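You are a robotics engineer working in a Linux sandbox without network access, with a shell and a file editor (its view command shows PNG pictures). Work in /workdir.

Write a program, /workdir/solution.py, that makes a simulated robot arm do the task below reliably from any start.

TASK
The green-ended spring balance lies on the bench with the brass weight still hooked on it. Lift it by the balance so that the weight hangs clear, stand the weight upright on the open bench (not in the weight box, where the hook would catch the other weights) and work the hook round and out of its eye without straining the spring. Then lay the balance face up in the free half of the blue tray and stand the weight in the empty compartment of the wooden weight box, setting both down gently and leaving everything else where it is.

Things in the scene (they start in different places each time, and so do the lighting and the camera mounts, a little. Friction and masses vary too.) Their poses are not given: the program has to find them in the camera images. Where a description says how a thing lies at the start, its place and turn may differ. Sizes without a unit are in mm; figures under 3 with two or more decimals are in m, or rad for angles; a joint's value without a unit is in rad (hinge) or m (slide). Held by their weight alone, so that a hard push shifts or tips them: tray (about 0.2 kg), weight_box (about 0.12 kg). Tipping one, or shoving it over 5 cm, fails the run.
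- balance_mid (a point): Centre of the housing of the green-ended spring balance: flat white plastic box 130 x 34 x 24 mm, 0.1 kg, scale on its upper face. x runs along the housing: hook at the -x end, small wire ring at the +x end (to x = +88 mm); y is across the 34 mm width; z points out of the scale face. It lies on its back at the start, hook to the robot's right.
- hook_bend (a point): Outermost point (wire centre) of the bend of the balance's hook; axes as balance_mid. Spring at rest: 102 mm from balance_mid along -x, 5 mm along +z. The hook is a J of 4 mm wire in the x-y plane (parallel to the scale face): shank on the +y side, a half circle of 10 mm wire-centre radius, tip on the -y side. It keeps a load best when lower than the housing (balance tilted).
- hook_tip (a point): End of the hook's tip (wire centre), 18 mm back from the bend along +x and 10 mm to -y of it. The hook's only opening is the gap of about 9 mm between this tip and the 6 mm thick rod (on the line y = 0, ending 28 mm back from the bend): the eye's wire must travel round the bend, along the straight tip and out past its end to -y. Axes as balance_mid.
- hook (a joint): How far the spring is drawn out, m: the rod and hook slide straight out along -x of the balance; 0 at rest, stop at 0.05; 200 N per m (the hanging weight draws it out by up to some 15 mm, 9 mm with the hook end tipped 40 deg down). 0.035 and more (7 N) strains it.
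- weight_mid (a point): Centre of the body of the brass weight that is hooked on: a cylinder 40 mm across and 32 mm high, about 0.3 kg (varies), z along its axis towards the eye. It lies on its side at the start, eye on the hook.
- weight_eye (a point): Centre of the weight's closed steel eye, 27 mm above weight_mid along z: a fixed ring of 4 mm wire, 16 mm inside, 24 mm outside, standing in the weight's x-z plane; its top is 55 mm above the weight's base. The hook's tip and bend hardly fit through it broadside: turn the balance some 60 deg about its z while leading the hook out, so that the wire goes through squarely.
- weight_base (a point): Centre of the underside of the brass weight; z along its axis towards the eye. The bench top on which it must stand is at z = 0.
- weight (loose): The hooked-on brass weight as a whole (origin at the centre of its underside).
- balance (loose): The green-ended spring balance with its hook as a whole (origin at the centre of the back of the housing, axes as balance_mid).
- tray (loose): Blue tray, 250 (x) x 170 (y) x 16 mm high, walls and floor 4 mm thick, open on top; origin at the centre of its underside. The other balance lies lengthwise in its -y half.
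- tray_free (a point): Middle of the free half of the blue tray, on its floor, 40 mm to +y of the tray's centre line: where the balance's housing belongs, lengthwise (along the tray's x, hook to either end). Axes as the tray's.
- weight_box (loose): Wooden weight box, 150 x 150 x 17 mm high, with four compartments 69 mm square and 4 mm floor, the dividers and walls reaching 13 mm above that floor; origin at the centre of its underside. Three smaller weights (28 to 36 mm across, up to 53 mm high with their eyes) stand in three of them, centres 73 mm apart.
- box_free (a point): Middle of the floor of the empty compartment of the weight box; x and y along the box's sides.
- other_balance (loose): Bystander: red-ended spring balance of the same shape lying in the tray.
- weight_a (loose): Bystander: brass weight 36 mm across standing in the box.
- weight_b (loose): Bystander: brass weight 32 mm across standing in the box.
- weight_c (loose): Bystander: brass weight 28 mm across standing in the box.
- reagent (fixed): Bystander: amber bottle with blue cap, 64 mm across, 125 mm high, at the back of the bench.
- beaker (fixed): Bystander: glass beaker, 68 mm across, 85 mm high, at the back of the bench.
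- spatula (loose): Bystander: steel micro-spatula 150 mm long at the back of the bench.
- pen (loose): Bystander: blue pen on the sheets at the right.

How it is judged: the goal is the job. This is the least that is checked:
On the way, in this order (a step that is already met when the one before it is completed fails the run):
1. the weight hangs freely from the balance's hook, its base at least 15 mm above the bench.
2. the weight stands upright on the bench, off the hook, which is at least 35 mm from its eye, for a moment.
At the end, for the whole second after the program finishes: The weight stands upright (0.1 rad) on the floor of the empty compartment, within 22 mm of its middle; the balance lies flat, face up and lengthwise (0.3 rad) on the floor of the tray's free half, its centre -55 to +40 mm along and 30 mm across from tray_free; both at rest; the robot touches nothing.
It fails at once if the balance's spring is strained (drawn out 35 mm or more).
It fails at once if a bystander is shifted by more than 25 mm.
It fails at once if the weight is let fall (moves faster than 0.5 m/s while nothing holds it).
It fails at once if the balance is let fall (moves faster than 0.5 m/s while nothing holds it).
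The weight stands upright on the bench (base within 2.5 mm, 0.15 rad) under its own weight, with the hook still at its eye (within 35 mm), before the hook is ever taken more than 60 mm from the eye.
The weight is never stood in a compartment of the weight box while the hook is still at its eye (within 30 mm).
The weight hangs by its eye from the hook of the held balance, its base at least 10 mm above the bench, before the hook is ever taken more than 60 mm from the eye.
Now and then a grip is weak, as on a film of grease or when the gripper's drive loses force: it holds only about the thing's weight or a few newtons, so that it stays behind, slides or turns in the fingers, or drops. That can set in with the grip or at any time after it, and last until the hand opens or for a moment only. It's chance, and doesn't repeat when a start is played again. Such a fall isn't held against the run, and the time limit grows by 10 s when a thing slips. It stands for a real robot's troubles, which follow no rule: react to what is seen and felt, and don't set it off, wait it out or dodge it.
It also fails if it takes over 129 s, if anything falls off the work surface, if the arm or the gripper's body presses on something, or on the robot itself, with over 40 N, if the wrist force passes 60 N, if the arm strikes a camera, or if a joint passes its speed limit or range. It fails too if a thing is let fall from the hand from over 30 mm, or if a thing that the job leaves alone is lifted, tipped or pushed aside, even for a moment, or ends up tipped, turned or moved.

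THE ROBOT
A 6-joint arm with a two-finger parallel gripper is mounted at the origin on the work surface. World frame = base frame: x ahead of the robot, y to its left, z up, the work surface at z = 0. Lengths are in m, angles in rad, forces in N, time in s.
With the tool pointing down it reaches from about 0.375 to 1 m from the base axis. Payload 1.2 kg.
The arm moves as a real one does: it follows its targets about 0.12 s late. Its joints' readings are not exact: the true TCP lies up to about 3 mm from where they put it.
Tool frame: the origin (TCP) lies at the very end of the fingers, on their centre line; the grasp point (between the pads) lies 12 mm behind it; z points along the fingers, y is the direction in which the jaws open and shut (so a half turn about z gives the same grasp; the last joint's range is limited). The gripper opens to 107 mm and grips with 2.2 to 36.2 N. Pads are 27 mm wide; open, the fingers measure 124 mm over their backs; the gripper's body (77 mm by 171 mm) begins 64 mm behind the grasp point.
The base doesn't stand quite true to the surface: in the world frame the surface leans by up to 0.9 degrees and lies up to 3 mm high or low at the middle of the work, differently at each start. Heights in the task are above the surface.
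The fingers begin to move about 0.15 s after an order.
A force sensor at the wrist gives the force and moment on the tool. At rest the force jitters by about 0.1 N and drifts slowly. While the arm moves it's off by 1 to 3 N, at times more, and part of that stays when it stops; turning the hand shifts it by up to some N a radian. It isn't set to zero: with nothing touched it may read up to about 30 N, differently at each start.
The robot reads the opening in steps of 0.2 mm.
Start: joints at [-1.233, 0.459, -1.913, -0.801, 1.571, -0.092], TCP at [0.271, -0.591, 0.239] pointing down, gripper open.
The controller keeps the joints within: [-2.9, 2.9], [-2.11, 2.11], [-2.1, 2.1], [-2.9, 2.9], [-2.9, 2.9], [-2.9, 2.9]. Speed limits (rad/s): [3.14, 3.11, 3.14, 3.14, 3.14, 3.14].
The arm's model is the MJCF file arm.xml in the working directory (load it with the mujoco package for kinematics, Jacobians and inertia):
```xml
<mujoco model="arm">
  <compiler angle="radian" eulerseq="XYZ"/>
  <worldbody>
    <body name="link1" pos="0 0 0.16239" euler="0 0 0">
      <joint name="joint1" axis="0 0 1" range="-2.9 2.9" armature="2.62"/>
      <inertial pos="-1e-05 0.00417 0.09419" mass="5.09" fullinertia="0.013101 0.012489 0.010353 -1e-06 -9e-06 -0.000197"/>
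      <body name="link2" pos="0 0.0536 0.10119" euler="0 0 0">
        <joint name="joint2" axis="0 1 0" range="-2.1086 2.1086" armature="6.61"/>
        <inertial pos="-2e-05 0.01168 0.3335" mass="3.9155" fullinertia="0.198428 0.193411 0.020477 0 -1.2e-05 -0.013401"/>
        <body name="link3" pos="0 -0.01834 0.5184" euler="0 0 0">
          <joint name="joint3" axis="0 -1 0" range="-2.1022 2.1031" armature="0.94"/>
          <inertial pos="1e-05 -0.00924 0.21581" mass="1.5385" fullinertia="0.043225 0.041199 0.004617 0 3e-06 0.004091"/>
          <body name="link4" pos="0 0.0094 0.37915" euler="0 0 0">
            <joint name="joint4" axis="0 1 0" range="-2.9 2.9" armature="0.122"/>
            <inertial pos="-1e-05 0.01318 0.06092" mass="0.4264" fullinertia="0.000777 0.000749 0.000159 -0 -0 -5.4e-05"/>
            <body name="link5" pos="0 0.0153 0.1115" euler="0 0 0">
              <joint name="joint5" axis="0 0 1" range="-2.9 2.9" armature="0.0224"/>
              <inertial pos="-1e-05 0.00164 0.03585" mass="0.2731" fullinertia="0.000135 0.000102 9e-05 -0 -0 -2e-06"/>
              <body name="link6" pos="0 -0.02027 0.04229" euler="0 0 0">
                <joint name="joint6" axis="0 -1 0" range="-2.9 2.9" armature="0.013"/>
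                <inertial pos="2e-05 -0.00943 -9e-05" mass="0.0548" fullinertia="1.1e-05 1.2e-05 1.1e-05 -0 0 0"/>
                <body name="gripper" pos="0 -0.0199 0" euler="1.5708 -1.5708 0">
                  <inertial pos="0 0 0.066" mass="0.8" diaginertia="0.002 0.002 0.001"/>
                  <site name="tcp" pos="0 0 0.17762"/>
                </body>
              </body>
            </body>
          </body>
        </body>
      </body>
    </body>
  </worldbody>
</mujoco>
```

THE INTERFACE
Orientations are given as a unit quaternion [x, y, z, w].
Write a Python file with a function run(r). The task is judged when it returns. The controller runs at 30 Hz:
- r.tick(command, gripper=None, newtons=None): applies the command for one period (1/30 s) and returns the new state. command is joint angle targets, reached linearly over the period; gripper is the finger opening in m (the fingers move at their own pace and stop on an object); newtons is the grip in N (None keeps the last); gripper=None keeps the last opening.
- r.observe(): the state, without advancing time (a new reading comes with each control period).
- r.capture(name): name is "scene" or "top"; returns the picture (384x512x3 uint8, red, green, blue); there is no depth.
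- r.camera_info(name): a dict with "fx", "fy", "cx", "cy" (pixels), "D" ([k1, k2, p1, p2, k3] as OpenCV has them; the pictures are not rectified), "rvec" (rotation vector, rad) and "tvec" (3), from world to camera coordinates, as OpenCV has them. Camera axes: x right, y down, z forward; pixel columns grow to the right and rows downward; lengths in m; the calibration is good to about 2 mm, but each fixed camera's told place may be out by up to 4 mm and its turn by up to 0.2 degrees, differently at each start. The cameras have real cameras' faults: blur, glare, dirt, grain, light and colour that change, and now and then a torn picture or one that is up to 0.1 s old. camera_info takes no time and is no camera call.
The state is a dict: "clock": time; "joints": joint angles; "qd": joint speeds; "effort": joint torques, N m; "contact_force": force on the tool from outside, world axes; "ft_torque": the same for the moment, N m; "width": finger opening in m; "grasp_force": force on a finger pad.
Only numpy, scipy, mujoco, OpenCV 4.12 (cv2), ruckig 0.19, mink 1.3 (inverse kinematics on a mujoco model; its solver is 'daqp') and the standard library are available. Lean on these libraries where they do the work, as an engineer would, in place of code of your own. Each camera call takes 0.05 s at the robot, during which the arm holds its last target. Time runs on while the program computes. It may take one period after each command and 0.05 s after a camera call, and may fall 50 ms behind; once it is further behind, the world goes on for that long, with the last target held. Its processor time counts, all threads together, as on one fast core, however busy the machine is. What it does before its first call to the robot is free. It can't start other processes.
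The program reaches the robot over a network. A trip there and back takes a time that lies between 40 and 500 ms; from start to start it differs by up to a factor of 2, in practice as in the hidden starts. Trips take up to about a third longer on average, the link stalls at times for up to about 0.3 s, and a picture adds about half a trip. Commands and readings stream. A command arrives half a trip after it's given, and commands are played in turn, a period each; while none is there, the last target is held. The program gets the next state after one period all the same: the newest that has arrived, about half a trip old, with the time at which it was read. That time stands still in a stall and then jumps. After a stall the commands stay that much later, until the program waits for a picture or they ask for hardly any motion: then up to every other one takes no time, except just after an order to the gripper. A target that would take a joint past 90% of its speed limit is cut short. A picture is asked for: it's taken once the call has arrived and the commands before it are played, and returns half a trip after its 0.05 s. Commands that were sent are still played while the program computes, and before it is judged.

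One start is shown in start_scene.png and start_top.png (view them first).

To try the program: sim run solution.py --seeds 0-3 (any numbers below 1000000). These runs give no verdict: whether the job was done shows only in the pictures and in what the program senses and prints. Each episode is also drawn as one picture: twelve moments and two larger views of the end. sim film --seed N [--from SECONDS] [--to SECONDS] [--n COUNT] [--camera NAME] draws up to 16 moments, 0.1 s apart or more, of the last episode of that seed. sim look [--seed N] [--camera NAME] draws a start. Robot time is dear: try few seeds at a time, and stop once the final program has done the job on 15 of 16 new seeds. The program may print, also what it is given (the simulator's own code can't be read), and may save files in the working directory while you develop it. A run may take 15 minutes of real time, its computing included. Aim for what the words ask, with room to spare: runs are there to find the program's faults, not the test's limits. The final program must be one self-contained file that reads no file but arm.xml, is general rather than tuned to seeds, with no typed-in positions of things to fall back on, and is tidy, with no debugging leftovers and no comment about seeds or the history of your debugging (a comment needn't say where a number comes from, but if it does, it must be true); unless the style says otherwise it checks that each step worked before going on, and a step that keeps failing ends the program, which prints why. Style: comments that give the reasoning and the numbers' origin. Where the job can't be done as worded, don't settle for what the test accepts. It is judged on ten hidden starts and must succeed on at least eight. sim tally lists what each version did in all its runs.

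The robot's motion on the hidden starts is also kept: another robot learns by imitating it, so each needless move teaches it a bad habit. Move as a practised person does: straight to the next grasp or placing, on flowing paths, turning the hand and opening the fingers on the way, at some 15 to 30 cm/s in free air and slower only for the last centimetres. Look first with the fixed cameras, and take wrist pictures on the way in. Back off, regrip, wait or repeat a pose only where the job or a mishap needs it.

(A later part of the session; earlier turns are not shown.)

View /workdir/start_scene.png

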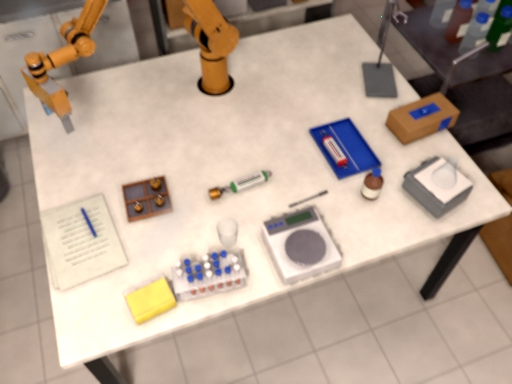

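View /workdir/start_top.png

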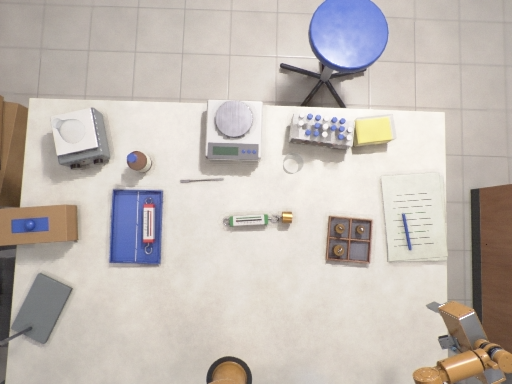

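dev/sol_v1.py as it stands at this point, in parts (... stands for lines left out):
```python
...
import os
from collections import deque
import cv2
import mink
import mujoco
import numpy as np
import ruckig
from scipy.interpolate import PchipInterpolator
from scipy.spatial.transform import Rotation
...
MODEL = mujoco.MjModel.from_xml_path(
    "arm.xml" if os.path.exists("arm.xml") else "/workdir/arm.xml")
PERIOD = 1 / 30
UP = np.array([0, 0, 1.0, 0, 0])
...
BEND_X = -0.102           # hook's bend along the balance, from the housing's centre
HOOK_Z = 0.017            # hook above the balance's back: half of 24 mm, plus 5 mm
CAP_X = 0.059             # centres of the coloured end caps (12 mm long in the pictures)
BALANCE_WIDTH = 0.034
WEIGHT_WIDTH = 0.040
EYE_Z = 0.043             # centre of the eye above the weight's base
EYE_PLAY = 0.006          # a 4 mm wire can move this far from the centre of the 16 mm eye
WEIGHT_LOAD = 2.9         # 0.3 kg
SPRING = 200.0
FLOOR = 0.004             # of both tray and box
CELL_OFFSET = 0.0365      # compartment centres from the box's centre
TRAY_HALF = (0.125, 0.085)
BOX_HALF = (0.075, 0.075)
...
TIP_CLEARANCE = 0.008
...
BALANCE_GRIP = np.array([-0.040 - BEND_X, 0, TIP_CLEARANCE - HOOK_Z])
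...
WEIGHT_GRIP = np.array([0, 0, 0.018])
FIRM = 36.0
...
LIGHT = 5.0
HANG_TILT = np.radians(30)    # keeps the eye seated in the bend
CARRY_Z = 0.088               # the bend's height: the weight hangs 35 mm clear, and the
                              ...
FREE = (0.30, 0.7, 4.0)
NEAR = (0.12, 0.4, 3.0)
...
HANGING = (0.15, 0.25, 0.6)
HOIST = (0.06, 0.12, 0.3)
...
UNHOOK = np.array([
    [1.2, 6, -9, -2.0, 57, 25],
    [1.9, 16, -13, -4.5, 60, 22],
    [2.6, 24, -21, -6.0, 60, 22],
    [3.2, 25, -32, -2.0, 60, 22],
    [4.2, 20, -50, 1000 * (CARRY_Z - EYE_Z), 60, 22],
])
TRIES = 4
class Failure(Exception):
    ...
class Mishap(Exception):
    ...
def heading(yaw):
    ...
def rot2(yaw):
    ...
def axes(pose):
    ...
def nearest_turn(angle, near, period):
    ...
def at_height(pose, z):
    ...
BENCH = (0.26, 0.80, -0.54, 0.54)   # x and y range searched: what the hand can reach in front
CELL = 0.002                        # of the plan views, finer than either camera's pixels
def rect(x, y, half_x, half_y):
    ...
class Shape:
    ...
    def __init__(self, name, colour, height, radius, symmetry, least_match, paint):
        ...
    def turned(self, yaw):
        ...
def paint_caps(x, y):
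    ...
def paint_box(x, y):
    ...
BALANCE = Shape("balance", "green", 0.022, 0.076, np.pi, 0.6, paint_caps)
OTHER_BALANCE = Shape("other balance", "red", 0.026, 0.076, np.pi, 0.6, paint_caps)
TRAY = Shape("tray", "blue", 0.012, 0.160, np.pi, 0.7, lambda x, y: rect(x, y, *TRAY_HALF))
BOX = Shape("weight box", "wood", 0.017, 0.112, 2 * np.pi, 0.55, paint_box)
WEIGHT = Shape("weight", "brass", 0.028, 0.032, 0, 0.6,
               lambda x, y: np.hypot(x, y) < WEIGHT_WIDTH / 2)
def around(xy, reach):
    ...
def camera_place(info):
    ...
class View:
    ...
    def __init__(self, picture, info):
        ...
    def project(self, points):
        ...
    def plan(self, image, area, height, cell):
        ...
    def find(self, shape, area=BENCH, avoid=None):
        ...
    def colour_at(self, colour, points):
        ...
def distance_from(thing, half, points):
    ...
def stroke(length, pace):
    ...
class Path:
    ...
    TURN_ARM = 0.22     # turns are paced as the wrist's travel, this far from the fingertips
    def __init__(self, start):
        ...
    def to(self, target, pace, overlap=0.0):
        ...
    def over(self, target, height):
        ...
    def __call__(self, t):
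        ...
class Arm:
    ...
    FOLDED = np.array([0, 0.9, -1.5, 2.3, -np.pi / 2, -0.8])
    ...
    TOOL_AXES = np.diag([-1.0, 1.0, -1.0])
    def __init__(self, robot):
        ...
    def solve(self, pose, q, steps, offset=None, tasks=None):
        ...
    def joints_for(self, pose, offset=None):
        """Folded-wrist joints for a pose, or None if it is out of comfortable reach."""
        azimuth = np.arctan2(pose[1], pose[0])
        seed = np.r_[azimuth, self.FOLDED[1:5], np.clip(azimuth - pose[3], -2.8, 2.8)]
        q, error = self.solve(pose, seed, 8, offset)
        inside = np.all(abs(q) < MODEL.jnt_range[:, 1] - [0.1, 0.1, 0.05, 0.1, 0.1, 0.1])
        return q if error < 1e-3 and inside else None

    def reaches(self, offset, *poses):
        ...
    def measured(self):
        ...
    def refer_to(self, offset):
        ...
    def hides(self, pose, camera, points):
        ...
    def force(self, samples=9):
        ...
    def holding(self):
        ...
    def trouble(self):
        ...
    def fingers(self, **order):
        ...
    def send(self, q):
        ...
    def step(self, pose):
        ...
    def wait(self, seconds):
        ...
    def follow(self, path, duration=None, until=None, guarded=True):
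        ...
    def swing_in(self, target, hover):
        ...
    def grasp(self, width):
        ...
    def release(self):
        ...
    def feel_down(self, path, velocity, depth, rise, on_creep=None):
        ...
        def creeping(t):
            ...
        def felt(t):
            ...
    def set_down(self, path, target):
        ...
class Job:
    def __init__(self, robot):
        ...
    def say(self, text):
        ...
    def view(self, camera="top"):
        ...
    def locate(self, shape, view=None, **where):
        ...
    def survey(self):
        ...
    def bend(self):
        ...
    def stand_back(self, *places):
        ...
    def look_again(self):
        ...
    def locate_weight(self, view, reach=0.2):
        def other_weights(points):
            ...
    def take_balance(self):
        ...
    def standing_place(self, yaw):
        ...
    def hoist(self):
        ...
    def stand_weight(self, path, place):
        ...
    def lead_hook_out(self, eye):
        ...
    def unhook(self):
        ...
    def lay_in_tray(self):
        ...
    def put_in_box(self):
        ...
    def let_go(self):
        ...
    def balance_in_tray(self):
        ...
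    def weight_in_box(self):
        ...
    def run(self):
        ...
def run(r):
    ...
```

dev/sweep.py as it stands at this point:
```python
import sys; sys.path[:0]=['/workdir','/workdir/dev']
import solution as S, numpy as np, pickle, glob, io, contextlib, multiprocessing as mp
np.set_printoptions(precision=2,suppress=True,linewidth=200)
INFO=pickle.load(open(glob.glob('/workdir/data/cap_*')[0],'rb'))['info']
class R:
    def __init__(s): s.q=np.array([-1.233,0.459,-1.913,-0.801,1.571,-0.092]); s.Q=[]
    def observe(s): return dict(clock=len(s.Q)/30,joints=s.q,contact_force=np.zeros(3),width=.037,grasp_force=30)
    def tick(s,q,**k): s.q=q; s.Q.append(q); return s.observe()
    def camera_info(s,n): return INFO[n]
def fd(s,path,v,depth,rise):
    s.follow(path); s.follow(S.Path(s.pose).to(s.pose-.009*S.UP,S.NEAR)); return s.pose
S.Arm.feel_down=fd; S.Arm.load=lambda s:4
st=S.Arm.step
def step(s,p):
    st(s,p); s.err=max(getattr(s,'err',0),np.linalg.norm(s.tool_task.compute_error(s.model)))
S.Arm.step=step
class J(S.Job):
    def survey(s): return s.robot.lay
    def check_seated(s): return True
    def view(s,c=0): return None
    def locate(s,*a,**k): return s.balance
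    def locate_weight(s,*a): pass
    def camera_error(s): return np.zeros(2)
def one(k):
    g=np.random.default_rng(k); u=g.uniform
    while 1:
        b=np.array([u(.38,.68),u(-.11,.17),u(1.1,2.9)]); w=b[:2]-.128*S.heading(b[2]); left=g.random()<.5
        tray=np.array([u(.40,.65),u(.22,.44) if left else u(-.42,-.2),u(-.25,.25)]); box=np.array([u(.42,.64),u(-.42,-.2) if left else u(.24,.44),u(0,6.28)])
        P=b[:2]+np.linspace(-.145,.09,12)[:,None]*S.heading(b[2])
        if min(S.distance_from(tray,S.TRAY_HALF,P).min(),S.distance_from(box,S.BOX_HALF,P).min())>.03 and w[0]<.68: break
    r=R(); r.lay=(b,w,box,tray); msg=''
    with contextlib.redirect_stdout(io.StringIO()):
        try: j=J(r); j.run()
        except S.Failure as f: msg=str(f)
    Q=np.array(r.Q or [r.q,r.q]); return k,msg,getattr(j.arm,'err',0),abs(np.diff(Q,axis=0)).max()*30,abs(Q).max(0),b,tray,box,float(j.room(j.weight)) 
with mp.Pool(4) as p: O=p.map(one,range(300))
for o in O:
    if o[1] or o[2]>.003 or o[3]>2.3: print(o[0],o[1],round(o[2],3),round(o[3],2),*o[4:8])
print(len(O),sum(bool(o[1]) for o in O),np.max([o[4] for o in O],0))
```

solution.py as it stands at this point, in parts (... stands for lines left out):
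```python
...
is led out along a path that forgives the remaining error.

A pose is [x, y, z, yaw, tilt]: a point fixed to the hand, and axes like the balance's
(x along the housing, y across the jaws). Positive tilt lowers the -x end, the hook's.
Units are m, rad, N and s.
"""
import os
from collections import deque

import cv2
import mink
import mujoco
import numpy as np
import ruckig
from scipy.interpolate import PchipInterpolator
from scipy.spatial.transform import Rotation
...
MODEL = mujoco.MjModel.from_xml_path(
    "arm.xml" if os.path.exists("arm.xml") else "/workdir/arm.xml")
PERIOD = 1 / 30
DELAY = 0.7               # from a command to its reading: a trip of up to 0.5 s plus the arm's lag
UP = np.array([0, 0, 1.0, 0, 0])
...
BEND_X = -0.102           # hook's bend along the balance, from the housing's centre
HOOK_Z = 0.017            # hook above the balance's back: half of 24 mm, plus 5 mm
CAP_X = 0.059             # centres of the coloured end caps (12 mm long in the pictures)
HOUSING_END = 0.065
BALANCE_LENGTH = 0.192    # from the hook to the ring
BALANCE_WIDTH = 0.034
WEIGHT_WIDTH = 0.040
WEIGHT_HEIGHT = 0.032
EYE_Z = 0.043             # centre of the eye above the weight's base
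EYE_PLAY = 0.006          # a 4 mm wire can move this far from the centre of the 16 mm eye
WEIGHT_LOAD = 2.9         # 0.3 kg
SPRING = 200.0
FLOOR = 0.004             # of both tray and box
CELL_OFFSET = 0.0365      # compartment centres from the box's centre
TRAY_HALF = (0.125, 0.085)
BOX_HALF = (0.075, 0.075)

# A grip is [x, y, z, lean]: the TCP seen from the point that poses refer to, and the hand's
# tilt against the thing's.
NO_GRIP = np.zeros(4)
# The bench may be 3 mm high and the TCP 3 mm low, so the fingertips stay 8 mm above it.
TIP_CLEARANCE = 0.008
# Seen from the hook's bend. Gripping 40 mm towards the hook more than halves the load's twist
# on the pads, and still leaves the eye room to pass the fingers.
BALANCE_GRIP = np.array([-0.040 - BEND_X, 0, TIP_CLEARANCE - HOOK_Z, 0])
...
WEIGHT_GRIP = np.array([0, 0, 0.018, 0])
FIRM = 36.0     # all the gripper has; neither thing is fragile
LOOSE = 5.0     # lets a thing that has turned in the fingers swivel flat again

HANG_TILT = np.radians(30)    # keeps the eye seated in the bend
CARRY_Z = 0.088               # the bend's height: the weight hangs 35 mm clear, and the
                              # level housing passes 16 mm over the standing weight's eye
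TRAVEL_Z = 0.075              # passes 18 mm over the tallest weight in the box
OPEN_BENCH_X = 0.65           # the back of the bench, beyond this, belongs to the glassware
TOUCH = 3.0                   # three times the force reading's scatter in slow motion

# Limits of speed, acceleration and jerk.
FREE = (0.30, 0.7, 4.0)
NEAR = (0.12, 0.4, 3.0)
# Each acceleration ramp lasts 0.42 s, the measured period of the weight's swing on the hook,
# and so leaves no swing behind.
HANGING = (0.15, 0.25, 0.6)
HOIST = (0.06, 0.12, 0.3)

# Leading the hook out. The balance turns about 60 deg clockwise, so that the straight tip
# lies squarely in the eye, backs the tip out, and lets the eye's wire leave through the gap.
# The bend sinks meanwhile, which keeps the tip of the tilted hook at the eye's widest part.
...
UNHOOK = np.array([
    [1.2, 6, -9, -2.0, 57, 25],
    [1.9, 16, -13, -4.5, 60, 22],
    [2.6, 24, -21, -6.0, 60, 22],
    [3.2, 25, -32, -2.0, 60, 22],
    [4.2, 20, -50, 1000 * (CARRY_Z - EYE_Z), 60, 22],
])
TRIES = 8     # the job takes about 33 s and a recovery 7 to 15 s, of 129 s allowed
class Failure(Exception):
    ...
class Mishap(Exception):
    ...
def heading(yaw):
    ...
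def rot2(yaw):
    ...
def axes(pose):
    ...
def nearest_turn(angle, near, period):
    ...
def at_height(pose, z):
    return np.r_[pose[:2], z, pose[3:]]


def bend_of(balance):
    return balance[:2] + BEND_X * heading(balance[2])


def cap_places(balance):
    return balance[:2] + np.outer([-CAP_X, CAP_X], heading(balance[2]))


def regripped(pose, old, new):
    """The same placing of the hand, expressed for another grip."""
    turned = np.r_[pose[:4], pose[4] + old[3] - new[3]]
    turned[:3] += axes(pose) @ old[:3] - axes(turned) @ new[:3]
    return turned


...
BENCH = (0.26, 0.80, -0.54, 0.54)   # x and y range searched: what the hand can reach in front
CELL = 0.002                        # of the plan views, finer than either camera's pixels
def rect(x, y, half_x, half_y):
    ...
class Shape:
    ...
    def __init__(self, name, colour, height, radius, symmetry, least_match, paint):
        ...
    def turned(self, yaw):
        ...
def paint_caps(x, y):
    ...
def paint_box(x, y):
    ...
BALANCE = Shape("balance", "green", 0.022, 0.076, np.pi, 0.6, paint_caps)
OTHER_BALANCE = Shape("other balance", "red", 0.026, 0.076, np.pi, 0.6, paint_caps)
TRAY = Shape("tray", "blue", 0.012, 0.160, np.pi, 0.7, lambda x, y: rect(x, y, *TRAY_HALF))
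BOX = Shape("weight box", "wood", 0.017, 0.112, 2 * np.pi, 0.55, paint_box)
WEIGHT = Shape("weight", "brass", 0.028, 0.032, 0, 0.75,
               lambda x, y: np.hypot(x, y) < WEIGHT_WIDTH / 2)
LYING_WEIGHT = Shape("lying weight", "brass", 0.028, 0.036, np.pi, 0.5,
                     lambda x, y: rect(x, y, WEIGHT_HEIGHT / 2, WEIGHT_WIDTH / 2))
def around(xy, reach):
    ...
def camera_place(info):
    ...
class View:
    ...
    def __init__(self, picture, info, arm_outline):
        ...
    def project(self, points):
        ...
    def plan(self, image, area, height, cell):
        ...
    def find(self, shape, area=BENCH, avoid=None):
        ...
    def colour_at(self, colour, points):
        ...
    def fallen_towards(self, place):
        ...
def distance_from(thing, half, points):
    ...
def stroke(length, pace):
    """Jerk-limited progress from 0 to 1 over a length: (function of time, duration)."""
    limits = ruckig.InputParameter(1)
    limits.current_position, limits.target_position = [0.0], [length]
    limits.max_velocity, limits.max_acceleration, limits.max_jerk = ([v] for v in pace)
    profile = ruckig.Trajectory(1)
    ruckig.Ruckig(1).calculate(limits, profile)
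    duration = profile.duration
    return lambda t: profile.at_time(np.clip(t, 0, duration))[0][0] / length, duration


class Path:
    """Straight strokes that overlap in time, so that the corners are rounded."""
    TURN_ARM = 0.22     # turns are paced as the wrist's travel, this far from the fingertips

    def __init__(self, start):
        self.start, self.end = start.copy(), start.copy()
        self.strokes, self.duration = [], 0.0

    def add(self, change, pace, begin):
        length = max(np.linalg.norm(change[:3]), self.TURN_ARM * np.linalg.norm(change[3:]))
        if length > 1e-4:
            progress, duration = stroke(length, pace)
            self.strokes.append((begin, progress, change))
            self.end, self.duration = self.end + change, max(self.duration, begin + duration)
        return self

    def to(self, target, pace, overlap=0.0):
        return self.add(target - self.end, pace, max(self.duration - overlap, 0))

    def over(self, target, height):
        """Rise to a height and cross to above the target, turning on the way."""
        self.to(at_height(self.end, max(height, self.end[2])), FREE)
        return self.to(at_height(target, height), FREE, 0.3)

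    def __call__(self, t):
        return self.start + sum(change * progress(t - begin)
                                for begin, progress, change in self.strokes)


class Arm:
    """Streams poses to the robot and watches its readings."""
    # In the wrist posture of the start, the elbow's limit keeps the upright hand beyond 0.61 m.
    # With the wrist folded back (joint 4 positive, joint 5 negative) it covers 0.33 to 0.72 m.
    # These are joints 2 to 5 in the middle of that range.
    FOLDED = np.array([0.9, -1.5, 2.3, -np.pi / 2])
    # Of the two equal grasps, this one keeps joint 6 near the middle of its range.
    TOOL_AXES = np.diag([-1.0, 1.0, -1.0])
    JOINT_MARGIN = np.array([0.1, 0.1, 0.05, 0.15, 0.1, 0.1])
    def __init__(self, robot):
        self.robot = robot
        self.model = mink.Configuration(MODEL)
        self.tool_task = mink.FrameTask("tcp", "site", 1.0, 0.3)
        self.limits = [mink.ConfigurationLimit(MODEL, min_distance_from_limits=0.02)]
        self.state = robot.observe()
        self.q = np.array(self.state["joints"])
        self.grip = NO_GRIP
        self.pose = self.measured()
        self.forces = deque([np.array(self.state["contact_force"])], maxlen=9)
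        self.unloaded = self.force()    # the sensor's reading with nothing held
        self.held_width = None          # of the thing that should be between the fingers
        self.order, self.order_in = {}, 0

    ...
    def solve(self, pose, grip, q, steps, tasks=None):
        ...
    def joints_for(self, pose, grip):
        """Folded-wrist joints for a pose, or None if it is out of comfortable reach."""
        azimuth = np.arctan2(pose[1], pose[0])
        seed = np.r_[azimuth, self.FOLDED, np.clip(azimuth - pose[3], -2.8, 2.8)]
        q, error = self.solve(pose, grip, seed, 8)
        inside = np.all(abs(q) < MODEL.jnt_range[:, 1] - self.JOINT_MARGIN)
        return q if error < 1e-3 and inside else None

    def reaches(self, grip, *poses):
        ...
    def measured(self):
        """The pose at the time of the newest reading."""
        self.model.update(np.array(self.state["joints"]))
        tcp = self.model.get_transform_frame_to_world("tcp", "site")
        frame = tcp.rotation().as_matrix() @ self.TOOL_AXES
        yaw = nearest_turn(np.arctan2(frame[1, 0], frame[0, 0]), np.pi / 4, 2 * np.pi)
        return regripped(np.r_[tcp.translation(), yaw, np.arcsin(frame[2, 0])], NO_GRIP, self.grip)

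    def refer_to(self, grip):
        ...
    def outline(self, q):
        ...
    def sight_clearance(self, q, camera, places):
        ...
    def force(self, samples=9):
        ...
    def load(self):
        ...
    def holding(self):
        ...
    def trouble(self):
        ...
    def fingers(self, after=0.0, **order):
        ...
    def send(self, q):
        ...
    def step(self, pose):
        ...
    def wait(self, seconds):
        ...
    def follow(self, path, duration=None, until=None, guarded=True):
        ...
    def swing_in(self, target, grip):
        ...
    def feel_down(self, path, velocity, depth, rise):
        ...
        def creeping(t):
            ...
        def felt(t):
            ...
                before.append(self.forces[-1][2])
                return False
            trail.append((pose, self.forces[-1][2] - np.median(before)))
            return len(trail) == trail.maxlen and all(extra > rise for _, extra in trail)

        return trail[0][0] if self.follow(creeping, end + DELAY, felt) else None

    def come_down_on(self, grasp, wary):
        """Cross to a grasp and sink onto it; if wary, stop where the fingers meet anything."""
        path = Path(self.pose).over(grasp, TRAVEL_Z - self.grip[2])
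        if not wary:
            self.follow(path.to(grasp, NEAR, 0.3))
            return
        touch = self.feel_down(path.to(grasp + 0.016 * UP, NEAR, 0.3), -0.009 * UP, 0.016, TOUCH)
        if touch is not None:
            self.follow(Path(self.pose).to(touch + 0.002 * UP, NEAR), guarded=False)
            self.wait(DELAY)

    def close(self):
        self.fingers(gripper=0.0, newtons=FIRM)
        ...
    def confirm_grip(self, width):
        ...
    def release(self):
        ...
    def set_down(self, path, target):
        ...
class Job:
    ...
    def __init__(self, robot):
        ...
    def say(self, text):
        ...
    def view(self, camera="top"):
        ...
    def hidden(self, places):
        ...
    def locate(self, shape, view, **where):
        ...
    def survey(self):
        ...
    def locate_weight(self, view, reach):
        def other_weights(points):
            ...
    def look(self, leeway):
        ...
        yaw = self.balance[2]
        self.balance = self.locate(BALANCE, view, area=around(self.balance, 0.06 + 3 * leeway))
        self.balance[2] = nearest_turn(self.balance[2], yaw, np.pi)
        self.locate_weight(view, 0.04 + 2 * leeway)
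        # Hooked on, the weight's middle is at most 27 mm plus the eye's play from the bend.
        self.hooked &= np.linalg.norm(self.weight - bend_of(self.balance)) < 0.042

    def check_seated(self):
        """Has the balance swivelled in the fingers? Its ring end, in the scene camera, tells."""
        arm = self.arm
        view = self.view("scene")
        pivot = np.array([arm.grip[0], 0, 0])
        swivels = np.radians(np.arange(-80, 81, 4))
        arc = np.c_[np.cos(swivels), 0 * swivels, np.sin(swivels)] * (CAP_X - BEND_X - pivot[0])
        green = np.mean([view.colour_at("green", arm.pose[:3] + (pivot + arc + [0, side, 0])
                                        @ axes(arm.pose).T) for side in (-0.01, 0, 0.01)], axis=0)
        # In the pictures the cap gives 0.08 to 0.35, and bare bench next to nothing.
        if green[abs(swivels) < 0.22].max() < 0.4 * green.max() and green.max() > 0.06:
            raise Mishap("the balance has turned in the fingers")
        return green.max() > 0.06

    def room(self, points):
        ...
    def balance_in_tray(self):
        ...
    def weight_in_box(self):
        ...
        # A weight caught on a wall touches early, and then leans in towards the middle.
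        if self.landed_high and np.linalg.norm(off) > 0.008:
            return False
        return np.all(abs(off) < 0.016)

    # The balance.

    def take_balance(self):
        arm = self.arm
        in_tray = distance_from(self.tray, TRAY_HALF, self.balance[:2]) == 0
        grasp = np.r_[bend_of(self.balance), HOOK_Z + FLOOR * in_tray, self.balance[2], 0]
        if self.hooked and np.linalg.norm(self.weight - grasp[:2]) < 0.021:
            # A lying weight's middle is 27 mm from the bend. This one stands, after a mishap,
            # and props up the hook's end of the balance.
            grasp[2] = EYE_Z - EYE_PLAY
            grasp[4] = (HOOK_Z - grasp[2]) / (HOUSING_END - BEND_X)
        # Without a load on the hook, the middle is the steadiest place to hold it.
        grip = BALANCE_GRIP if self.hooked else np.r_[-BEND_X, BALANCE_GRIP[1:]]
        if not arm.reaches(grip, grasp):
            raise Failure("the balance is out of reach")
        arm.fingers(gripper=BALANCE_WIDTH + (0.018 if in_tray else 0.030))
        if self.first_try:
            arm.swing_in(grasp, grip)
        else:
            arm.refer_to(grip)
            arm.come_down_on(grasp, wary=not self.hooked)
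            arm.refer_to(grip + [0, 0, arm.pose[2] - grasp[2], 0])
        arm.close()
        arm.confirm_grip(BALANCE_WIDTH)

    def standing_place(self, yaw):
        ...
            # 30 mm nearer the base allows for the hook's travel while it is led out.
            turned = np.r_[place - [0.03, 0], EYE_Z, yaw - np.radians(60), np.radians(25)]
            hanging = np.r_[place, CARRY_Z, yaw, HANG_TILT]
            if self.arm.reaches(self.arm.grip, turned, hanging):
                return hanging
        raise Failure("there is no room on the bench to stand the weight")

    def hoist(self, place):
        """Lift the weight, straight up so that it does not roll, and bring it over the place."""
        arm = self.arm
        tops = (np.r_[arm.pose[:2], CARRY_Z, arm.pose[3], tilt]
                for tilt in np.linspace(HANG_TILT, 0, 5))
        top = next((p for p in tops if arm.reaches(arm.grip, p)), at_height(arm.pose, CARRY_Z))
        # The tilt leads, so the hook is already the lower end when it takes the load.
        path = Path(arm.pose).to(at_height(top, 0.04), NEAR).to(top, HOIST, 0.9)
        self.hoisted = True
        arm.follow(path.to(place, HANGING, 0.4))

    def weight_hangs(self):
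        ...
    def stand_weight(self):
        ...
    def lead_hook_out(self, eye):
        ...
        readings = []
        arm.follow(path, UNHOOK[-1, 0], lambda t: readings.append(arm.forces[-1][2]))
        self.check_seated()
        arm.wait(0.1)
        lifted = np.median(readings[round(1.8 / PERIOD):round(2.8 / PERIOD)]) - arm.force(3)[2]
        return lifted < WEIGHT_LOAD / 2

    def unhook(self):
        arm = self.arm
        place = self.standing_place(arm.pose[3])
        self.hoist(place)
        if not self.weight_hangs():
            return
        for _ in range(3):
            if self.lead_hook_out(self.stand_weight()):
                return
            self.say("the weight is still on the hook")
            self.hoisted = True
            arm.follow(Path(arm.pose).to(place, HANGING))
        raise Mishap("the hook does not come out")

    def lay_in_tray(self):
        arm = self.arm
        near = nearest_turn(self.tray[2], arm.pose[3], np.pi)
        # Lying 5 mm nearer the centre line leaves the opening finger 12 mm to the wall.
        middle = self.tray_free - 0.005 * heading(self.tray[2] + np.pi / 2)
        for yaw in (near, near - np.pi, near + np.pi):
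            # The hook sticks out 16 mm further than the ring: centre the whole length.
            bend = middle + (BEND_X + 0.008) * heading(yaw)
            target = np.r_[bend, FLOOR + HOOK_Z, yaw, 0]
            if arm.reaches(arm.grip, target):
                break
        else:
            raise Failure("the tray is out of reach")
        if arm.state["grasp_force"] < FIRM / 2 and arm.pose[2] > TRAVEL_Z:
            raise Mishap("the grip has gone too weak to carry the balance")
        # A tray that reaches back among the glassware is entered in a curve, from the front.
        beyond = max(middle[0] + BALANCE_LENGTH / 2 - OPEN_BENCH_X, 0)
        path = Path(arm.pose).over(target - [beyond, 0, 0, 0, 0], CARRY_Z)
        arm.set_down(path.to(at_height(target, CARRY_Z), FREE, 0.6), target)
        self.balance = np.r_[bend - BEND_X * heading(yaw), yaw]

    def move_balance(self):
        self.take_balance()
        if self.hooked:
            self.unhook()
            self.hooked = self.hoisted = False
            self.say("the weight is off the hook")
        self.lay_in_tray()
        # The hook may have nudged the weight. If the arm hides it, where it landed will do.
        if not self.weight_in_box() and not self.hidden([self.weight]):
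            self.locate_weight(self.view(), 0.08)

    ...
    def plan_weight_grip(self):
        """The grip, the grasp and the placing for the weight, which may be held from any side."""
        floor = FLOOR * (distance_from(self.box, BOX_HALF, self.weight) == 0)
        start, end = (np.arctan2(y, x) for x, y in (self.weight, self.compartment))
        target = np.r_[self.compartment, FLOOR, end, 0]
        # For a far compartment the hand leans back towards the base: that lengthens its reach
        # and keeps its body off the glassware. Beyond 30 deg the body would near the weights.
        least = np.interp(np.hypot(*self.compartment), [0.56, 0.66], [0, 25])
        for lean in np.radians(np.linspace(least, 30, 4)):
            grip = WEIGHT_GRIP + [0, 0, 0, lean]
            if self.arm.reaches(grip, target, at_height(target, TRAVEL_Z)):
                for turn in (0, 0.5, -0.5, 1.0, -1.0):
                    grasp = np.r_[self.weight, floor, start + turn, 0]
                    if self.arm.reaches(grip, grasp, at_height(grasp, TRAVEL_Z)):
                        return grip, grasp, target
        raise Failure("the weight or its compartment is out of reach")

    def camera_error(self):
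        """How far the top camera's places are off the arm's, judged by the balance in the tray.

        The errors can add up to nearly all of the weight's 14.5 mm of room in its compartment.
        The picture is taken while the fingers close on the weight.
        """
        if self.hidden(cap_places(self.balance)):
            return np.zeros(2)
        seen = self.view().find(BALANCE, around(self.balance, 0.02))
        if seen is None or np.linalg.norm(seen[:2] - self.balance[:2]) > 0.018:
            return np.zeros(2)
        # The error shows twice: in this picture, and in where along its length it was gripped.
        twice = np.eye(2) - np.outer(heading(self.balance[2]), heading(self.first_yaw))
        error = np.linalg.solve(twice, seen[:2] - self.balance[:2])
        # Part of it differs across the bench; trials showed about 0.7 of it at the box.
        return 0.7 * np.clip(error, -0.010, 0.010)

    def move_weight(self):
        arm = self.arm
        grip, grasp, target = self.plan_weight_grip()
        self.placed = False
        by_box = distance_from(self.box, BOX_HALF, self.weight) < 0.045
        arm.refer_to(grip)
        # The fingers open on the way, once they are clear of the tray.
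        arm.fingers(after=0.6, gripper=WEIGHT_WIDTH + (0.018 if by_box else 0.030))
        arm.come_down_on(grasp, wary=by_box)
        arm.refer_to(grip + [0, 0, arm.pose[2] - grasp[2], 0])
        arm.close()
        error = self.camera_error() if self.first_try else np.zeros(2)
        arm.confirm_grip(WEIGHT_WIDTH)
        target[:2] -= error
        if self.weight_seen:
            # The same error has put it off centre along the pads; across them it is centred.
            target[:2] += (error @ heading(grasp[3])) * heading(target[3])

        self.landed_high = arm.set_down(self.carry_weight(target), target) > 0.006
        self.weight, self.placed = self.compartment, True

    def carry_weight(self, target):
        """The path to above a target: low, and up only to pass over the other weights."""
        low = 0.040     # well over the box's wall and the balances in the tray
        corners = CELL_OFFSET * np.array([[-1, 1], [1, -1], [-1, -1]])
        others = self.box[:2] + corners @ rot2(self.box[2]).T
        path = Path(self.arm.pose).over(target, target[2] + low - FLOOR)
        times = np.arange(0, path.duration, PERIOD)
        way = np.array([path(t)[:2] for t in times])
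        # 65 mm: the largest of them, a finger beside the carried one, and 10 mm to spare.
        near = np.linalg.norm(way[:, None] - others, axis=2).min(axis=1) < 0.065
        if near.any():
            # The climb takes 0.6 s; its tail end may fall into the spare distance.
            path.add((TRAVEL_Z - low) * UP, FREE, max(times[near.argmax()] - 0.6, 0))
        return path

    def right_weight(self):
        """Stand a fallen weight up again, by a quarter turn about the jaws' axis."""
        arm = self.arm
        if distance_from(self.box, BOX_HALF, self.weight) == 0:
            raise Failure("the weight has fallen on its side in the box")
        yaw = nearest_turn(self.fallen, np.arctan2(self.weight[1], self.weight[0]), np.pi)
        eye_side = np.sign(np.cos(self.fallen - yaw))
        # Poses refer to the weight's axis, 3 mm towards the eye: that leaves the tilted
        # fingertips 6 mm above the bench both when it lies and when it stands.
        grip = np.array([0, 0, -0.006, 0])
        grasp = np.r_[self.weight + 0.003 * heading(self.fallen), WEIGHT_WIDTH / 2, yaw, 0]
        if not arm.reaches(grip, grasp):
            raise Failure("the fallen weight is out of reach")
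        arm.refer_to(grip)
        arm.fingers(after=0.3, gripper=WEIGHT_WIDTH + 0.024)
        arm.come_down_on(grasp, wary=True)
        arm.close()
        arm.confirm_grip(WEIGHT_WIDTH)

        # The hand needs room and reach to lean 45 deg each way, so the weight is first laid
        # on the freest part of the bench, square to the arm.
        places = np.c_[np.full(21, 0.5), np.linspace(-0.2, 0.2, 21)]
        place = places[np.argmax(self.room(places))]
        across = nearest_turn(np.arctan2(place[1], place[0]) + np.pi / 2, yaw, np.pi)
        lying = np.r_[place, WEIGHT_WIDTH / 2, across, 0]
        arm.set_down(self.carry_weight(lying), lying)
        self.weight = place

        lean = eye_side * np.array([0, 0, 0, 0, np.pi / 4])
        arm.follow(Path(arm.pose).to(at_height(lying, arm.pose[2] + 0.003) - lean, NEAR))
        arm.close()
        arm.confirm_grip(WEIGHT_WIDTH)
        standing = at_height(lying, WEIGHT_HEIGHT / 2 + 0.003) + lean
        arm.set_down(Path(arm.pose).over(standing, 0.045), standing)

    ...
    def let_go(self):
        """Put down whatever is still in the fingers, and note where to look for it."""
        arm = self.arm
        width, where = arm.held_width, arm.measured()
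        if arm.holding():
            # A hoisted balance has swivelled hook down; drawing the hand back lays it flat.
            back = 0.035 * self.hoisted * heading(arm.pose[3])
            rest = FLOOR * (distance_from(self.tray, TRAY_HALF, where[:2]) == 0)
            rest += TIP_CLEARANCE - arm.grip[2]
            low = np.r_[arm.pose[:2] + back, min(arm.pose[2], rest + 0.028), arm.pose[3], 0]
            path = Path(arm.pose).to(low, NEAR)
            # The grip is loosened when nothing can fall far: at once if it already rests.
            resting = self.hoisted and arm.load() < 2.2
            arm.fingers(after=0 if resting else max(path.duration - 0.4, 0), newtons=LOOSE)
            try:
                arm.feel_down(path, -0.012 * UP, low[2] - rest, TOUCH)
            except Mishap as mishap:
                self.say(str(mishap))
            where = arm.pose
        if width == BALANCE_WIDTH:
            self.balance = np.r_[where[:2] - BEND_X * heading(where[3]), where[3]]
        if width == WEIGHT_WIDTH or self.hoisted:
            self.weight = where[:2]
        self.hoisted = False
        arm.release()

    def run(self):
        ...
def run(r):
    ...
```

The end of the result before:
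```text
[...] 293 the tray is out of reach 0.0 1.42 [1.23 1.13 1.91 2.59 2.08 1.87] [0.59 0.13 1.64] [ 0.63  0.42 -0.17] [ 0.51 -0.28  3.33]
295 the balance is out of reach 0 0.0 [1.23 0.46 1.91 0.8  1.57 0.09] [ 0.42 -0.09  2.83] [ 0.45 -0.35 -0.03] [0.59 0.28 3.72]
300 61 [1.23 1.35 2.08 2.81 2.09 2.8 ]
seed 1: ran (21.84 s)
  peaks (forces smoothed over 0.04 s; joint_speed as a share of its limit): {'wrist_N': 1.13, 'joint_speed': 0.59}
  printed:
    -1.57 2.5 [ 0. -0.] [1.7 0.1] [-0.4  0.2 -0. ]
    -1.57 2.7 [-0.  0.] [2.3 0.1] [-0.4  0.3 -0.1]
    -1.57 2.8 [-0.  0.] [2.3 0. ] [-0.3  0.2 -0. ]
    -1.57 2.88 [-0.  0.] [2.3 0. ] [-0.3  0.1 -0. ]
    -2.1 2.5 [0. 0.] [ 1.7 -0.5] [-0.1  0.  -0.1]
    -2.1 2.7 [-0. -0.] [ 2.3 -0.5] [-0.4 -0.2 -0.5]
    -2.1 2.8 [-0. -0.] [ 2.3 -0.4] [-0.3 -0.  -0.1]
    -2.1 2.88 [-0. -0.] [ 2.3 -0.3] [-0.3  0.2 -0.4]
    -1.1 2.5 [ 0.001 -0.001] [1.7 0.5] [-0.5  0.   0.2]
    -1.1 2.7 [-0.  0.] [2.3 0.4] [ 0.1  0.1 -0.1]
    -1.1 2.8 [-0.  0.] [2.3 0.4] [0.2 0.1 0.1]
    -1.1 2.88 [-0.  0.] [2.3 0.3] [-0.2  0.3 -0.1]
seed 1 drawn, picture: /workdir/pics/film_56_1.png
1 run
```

```bash
cd /workdir; cp dev/sol_dev.py solution.py; python - <<'E'
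s=open('solution.py').read()
def rep(a,b,n=1):
    global s
    assert s.count(a)==n,(a,s.count(a))
    s=s.replace(a,b)
def cut(a,b,new):
    global s
    i=s.index(a); j=s.index(b,i); s=s[:i]+new+s[j:]
rep("from collections import deque","from collections import deque, namedtuple")
cut("# A grip is [x","FIRM = 36",'''# How the hand sits on a thing: the TCP along x and z from the point that poses refer to, the
# hand's tilt against the thing's, and whether the hand is half a turn round.
Grip = namedtuple("Grip", "along up lean flipped", defaults=(0.0, 0.0, 0.0, False))
NO_GRIP = Grip()
# The bench may be 3 mm high and the TCP 3 mm low, so the fingertips stay 8 mm above it.
TIP_CLEARANCE = 0.008
# From the hook's bend. Gripping 40 mm towards the hook more than halves the load's twist on
# the pads, and still leaves the eye room to pass the fingers.
BALANCE_GRIP = Grip(along=-0.040 - BEND_X, up=TIP_CLEARANCE - HOOK_Z)
# From the weight's base: the fingertips stay above the box's 13 mm dividers.
WEIGHT_GRIP = Grip(up=0.018)
''')
cut("    turned = np.r_[pose[:4], pose[4] + old[3]","\n\n# -----",'''    half_turns = new.flipped - old.flipped
    tilt = (pose[4] + old.lean) * (-1 if half_turns else 1) - new.lean
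    turned = np.r_[pose[:3], pose[3] + np.pi * half_turns, tilt]
    turned[:3] += axes(pose) @ [old.along, 0, old.up] - axes(turned) @ [new.along, 0, new.up]
    return turned
''')
rep('''        seed = np.r_[azimuth, self.FOLDED, np.clip(azimuth - pose[3], -2.8, 2.8)]
        q, error = self.solve(pose, grip, seed, 8)
''','''        turn = azimuth - regripped(pose, grip, NO_GRIP)[3]
        if abs(turn) > np.pi:
            return None
        q, error = self.solve(pose, grip, np.r_[azimuth, self.FOLDED, np.clip(turn, -2.8, 2.8)], 8)
''')
rep("[0.1, 0.1, 0.05, 0.15, 0.1, 0.1]","[0.1, 0.1, 0.05, 0.1, 0.1, 0.1]")
rep('''        self.model.update(np.array(self.state["joints"]))
''','''        q = np.array(self.state["joints"])
        self.model.update(q)
''')
rep("frame[0, 0]), np.pi / 4, 2 * np.pi)","frame[0, 0]), q[0] - q[5], 2 * np.pi)")
rep("    # Of the two equal grasps, this one keeps joint 6 near the middle of its range.\n","    # The tool's axes in a pose's, such that joint 6 is near zero when x points away from the base.\n")
rep("TRAVEL_Z - self.grip[2]","TRAVEL_Z - self.grip.up")
rep("TIP_CLEARANCE - arm.grip[2]","TIP_CLEARANCE - arm.grip.up")
rep("np.array([arm.grip[0], 0, 0])","np.array([arm.grip.along, 0, 0])")
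rep('''    def come_down_on(self, grasp, wary):
        """Cross to a grasp and sink onto it; if wary, stop where the fingers meet anything."""
        path = Path(self.pose).over(grasp, TRAVEL_Z - self.grip.up)
''','''    def come_down_on(self, grasp, grip, wary):
        """Cross to a grasp and sink onto it; if wary, stop where the fingers meet anything."""
        self.refer_to(grip)
        path = Path(self.pose).over(grasp, TRAVEL_Z - grip.up)
''')
rep('''            self.wait(DELAY)

    def close''','''            self.wait(DELAY)
            self.refer_to(grip._replace(up=grip.up + self.pose[2] - grasp[2]))

    def close''')
cut("        # Without a load on the hook, the","    def hoist(",'''        grip, self.place, self.laid = self.plan_balance_grip(grasp)
        arm.fingers(gripper=BALANCE_WIDTH + (0.018 if in_tray else 0.030))
        if self.first_try:
            arm.swing_in(grasp, grip)
        else:
            arm.come_down_on(grasp, grip, wary=not self.hooked)
        arm.close()
        arm.confirm_grip(BALANCE_WIDTH)

    def plan_balance_grip(self, grasp):
        """A grip that serves all the way: (grip, pose over the standing place, pose in the tray).

        The upright hand will do, unless the balance lies askew or the tray is far away.
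        """
        # Without a load on the hook, the middle is the steadiest place to hold it.
        along = BALANCE_GRIP.along if self.hooked else -BEND_X
        for lean in np.radians([0, 8, -8, 16, -16]):
            for flipped in (False, True):
                # Leaning dips a corner of the 27 mm pads; half of that is made up for.
                grip = Grip(along, BALANCE_GRIP.up + 0.007 * abs(lean), lean, flipped)
                if not self.arm.reaches(grip, grasp):
                    continue
                laid = self.tray_pose(grip, grasp[3] - np.radians(60) * self.hooked)
                if laid is None:
                    continue
                place = self.standing_place(grip, grasp) if self.hooked else grasp
                if place is not None:
                    return grip, place, laid
        raise Failure("no grip on the balance reaches both the open bench and the tray")

    def tray_pose(self, grip, yaw):
        """The balance lying in the tray, the way round that is nearest to yaw and in reach."""
        # Lying 5 mm nearer the centre line leaves the opening finger 12 mm to the wall.
        middle = self.tray_free - 0.005 * heading(self.tray[2] + np.pi / 2)
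        near = nearest_turn(self.tray[2], yaw, np.pi)
        for yaw in (near, near - np.pi, near + np.pi):
            # The hook sticks out 16 mm further than the ring: centre the whole length.
            pose = np.r_[middle + (BEND_X + 0.008) * heading(yaw), FLOOR + HOOK_Z, yaw, 0]
            if self.arm.reaches(grip, pose, at_height(pose, CARRY_Z)):
                return pose
        return None

    def standing_place(self, grip, grasp):
        """The nearest place with open bench for the weight and for the turning balance."""
        yaw = grasp[3]
        x, y = np.meshgrid(np.arange(0.40, 0.58, 0.01), np.arange(-0.25, 0.25, 0.01))
        places = np.c_[x.ravel(), y.ravel()]
        swept = places[:, None] + [reach * heading(yaw - turn)
                                   for reach in np.linspace(0, BALANCE_LENGTH, 4)
                                   for turn in np.radians([0, 30, 60, 90])]
        room = self.room(swept)
        # Wanted: 70 mm about the weight for the fingers, and 50 mm about the balance.
        lack = (2 * np.maximum(0.07 - room[:, 0], 0) + np.maximum(0.05 - room, 0).max(axis=1)
                + 2 * np.maximum(swept[..., 0] - OPEN_BENCH_X, 0).max(axis=1))
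        cost = np.linalg.norm(places - grasp[:2], axis=1) + 5 * lack
        for place in places[np.argsort(cost)[:120]]:
            # 30 mm nearer the base allows for the hook's travel while it is led out.
            turned = np.r_[place - [0.03, 0], EYE_Z, yaw - np.radians(60), np.radians(25)]
            hanging = np.r_[place, CARRY_Z, yaw, HANG_TILT]
            if self.arm.reaches(grip, hanging, turned):
                return hanging
        return None

''')
rep("    def take_balance(self):\n",'    def take_balance(self):\n        """Grasp it; returns the poses over the standing place and in the tray."""\n')
rep("grip, self.place, self.laid =","grip, place, laid =")
rep("        arm.confirm_grip(BALANCE_WIDTH)\n","        arm.confirm_grip(BALANCE_WIDTH)\n        return place, laid\n")
rep('''    def unhook(self):
        arm = self.arm
        place = self.standing_place(arm.pose[3])
''','''    def unhook(self, place):
        arm = self.arm
''')
cut("    def lay_in_tray(self):","        # The hook may have nudged",'''    def lay_in_tray(self, target):
        arm = self.arm
        if arm.state["grasp_force"] < FIRM / 2 and arm.pose[2] > TRAVEL_Z:
            raise Mishap("the grip has gone too weak to carry the balance")
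        # A tray that reaches back among the glassware is entered in a curve, from the front.
        beyond = max(self.tray_free[0] + BALANCE_LENGTH / 2 - OPEN_BENCH_X, 0)
        path = Path(arm.pose).over(target - [beyond, 0, 0, 0, 0], CARRY_Z)
        arm.set_down(path.to(at_height(target, CARRY_Z), FREE, 0.6), target)
        self.balance = balance_at(target)

    def move_balance(self):
        place, laid = self.take_balance()
        if self.hooked:
            self.unhook(place)
            self.hooked = self.hoisted = False
            self.say("the weight is off the hook")
        self.lay_in_tray(laid)
''')
rep("np.r_[where[:2] - BEND_X * heading(where[3]), where[3]]","balance_at(where)")
rep('''def cap_places(''','''def balance_at(pose):
    """[x, y, yaw] of the housing's centre, for a pose of the hook's bend."""
    return np.r_[pose[:2] - BEND_X * heading(pose[3]), pose[3]]


def cap_places(''')
rep("WEIGHT_GRIP + [0, 0, 0, lean]","WEIGHT_GRIP._replace(lean=lean)")
rep('''        arm.refer_to(grip)
        # The fingers open on the way''','''        # The fingers open on the way''')
rep('''        arm.come_down_on(grasp, wary=by_box)
        arm.refer_to(grip + [0, 0, arm.pose[2] - grasp[2], 0])
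''','''        arm.come_down_on(grasp, grip, wary=by_box)
''')
rep("grip = np.array([0, 0, -0.006, 0])","grip = Grip(up=-0.006)")
rep('''        arm.refer_to(grip)
        arm.fingers(after=0.3''','''        arm.fingers(after=0.3''')
rep("arm.come_down_on(grasp, wary=True)","arm.come_down_on(grasp, grip, wary=True)")
rep('''        self.weight = place

''','''        self.weight = place
        arm.refer_to(grip)

''')
rep('''        error = np.linalg.solve(twice, seen[:2] - self.balance[:2])
''','''        error = np.linalg.lstsq(twice, seen[:2] - self.balance[:2], rcond=0.2)[0]
''')
rep("# Part of it differs across the bench; trials showed about 0.7 of it at the box.","# Part of it differs from one side of the bench to the other, so not all is applied.")
rep('''# Each acceleration ramp lasts 0.42 s, the measured period of the weight's swing on the hook,
# and so leaves no swing behind.''','''# Each acceleration ramp lasts about 0.4 s, the measured period of the weight's swing on the
# hook, and so adds little swing.''')
rep("# three times the force reading's scatter in slow motion","# well above the force reading's scatter in slow motion, under 1 N")
rep("gives 0.08 to 0.35,","gives 0.08 or more,")
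rep("# The climb takes 0.6 s; its tail end may fall into the spare distance.","# The climb takes 0.65 s; its tail end falls into the spare distance.")
open('dev/sol_dev.py','w').write(s)
open('solution.py','w').write(''.join(l for l in s.splitlines(True) if '# DEV' not in l))
E
awk 'length>100{print FILENAME": "FNR}' solution.py
python - <<'E'
s=open('/workdir/dev/sweep.py').read()
s=s.replace("    def check_seated","    def plan_balance_grip(s,g):\n        import time; t=time.process_time(); s.pl=super().plan_balance_grip(g); s.cpu=time.process_time()-t; return s.pl\n    def check_seated")
s=s.replace("float(j.room(j.weight)) ","(float(j.room(j.pl[1][:2])),j.pl[0].lean,j.pl[0].flipped,j.cpu,np.linalg.norm(j.pl[1][:2]-w)) if hasattr(j,'pl') else (1,0,0,0,0)")
s+="A=np.array([o[8] for o in O],float); print('room',np.sort(A[:,0])[:8],'lean',np.unique(A[:,1].round(2),return_counts=True),'flip',A[:,2].sum(),'cpu',A[:,3].max(),'dist',A[:,4].max())\n"
open('/workdir/dev/sweep.py','w').write(s)
E
OMP_NUM_THREADS=1 python dev/sweep.py
```

```text
75 no grip on the balance reaches both the open bench and the tray 0 0.0 [1.23 0.46 1.91 0.8  1.57 0.09] [0.5  0.12 1.14] [0.65 0.44 0.16] [ 0.61 -0.33  4.19]
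251 no grip on the balance reaches both the open bench and the tray 0 0.0 [1.23 0.46 1.91 0.8  1.57 0.09] [0.56 0.12 2.63] [ 0.64  0.4  -0.18] [ 0.53 -0.3   0.91]
300 2 [1.23 1.38 2.08 2.8  2.36 2.8 ]
room [0.07 0.07 0.07 0.07 0.07 0.07 0.07 0.07] lean (array([-0.28, -0.14,  0.  ,  0.14,  0.28]), array([  2,   1, 266,  26,   5])) flip 40.0 cpu 0.19114215000000012 dist 0.27916094947212516
```

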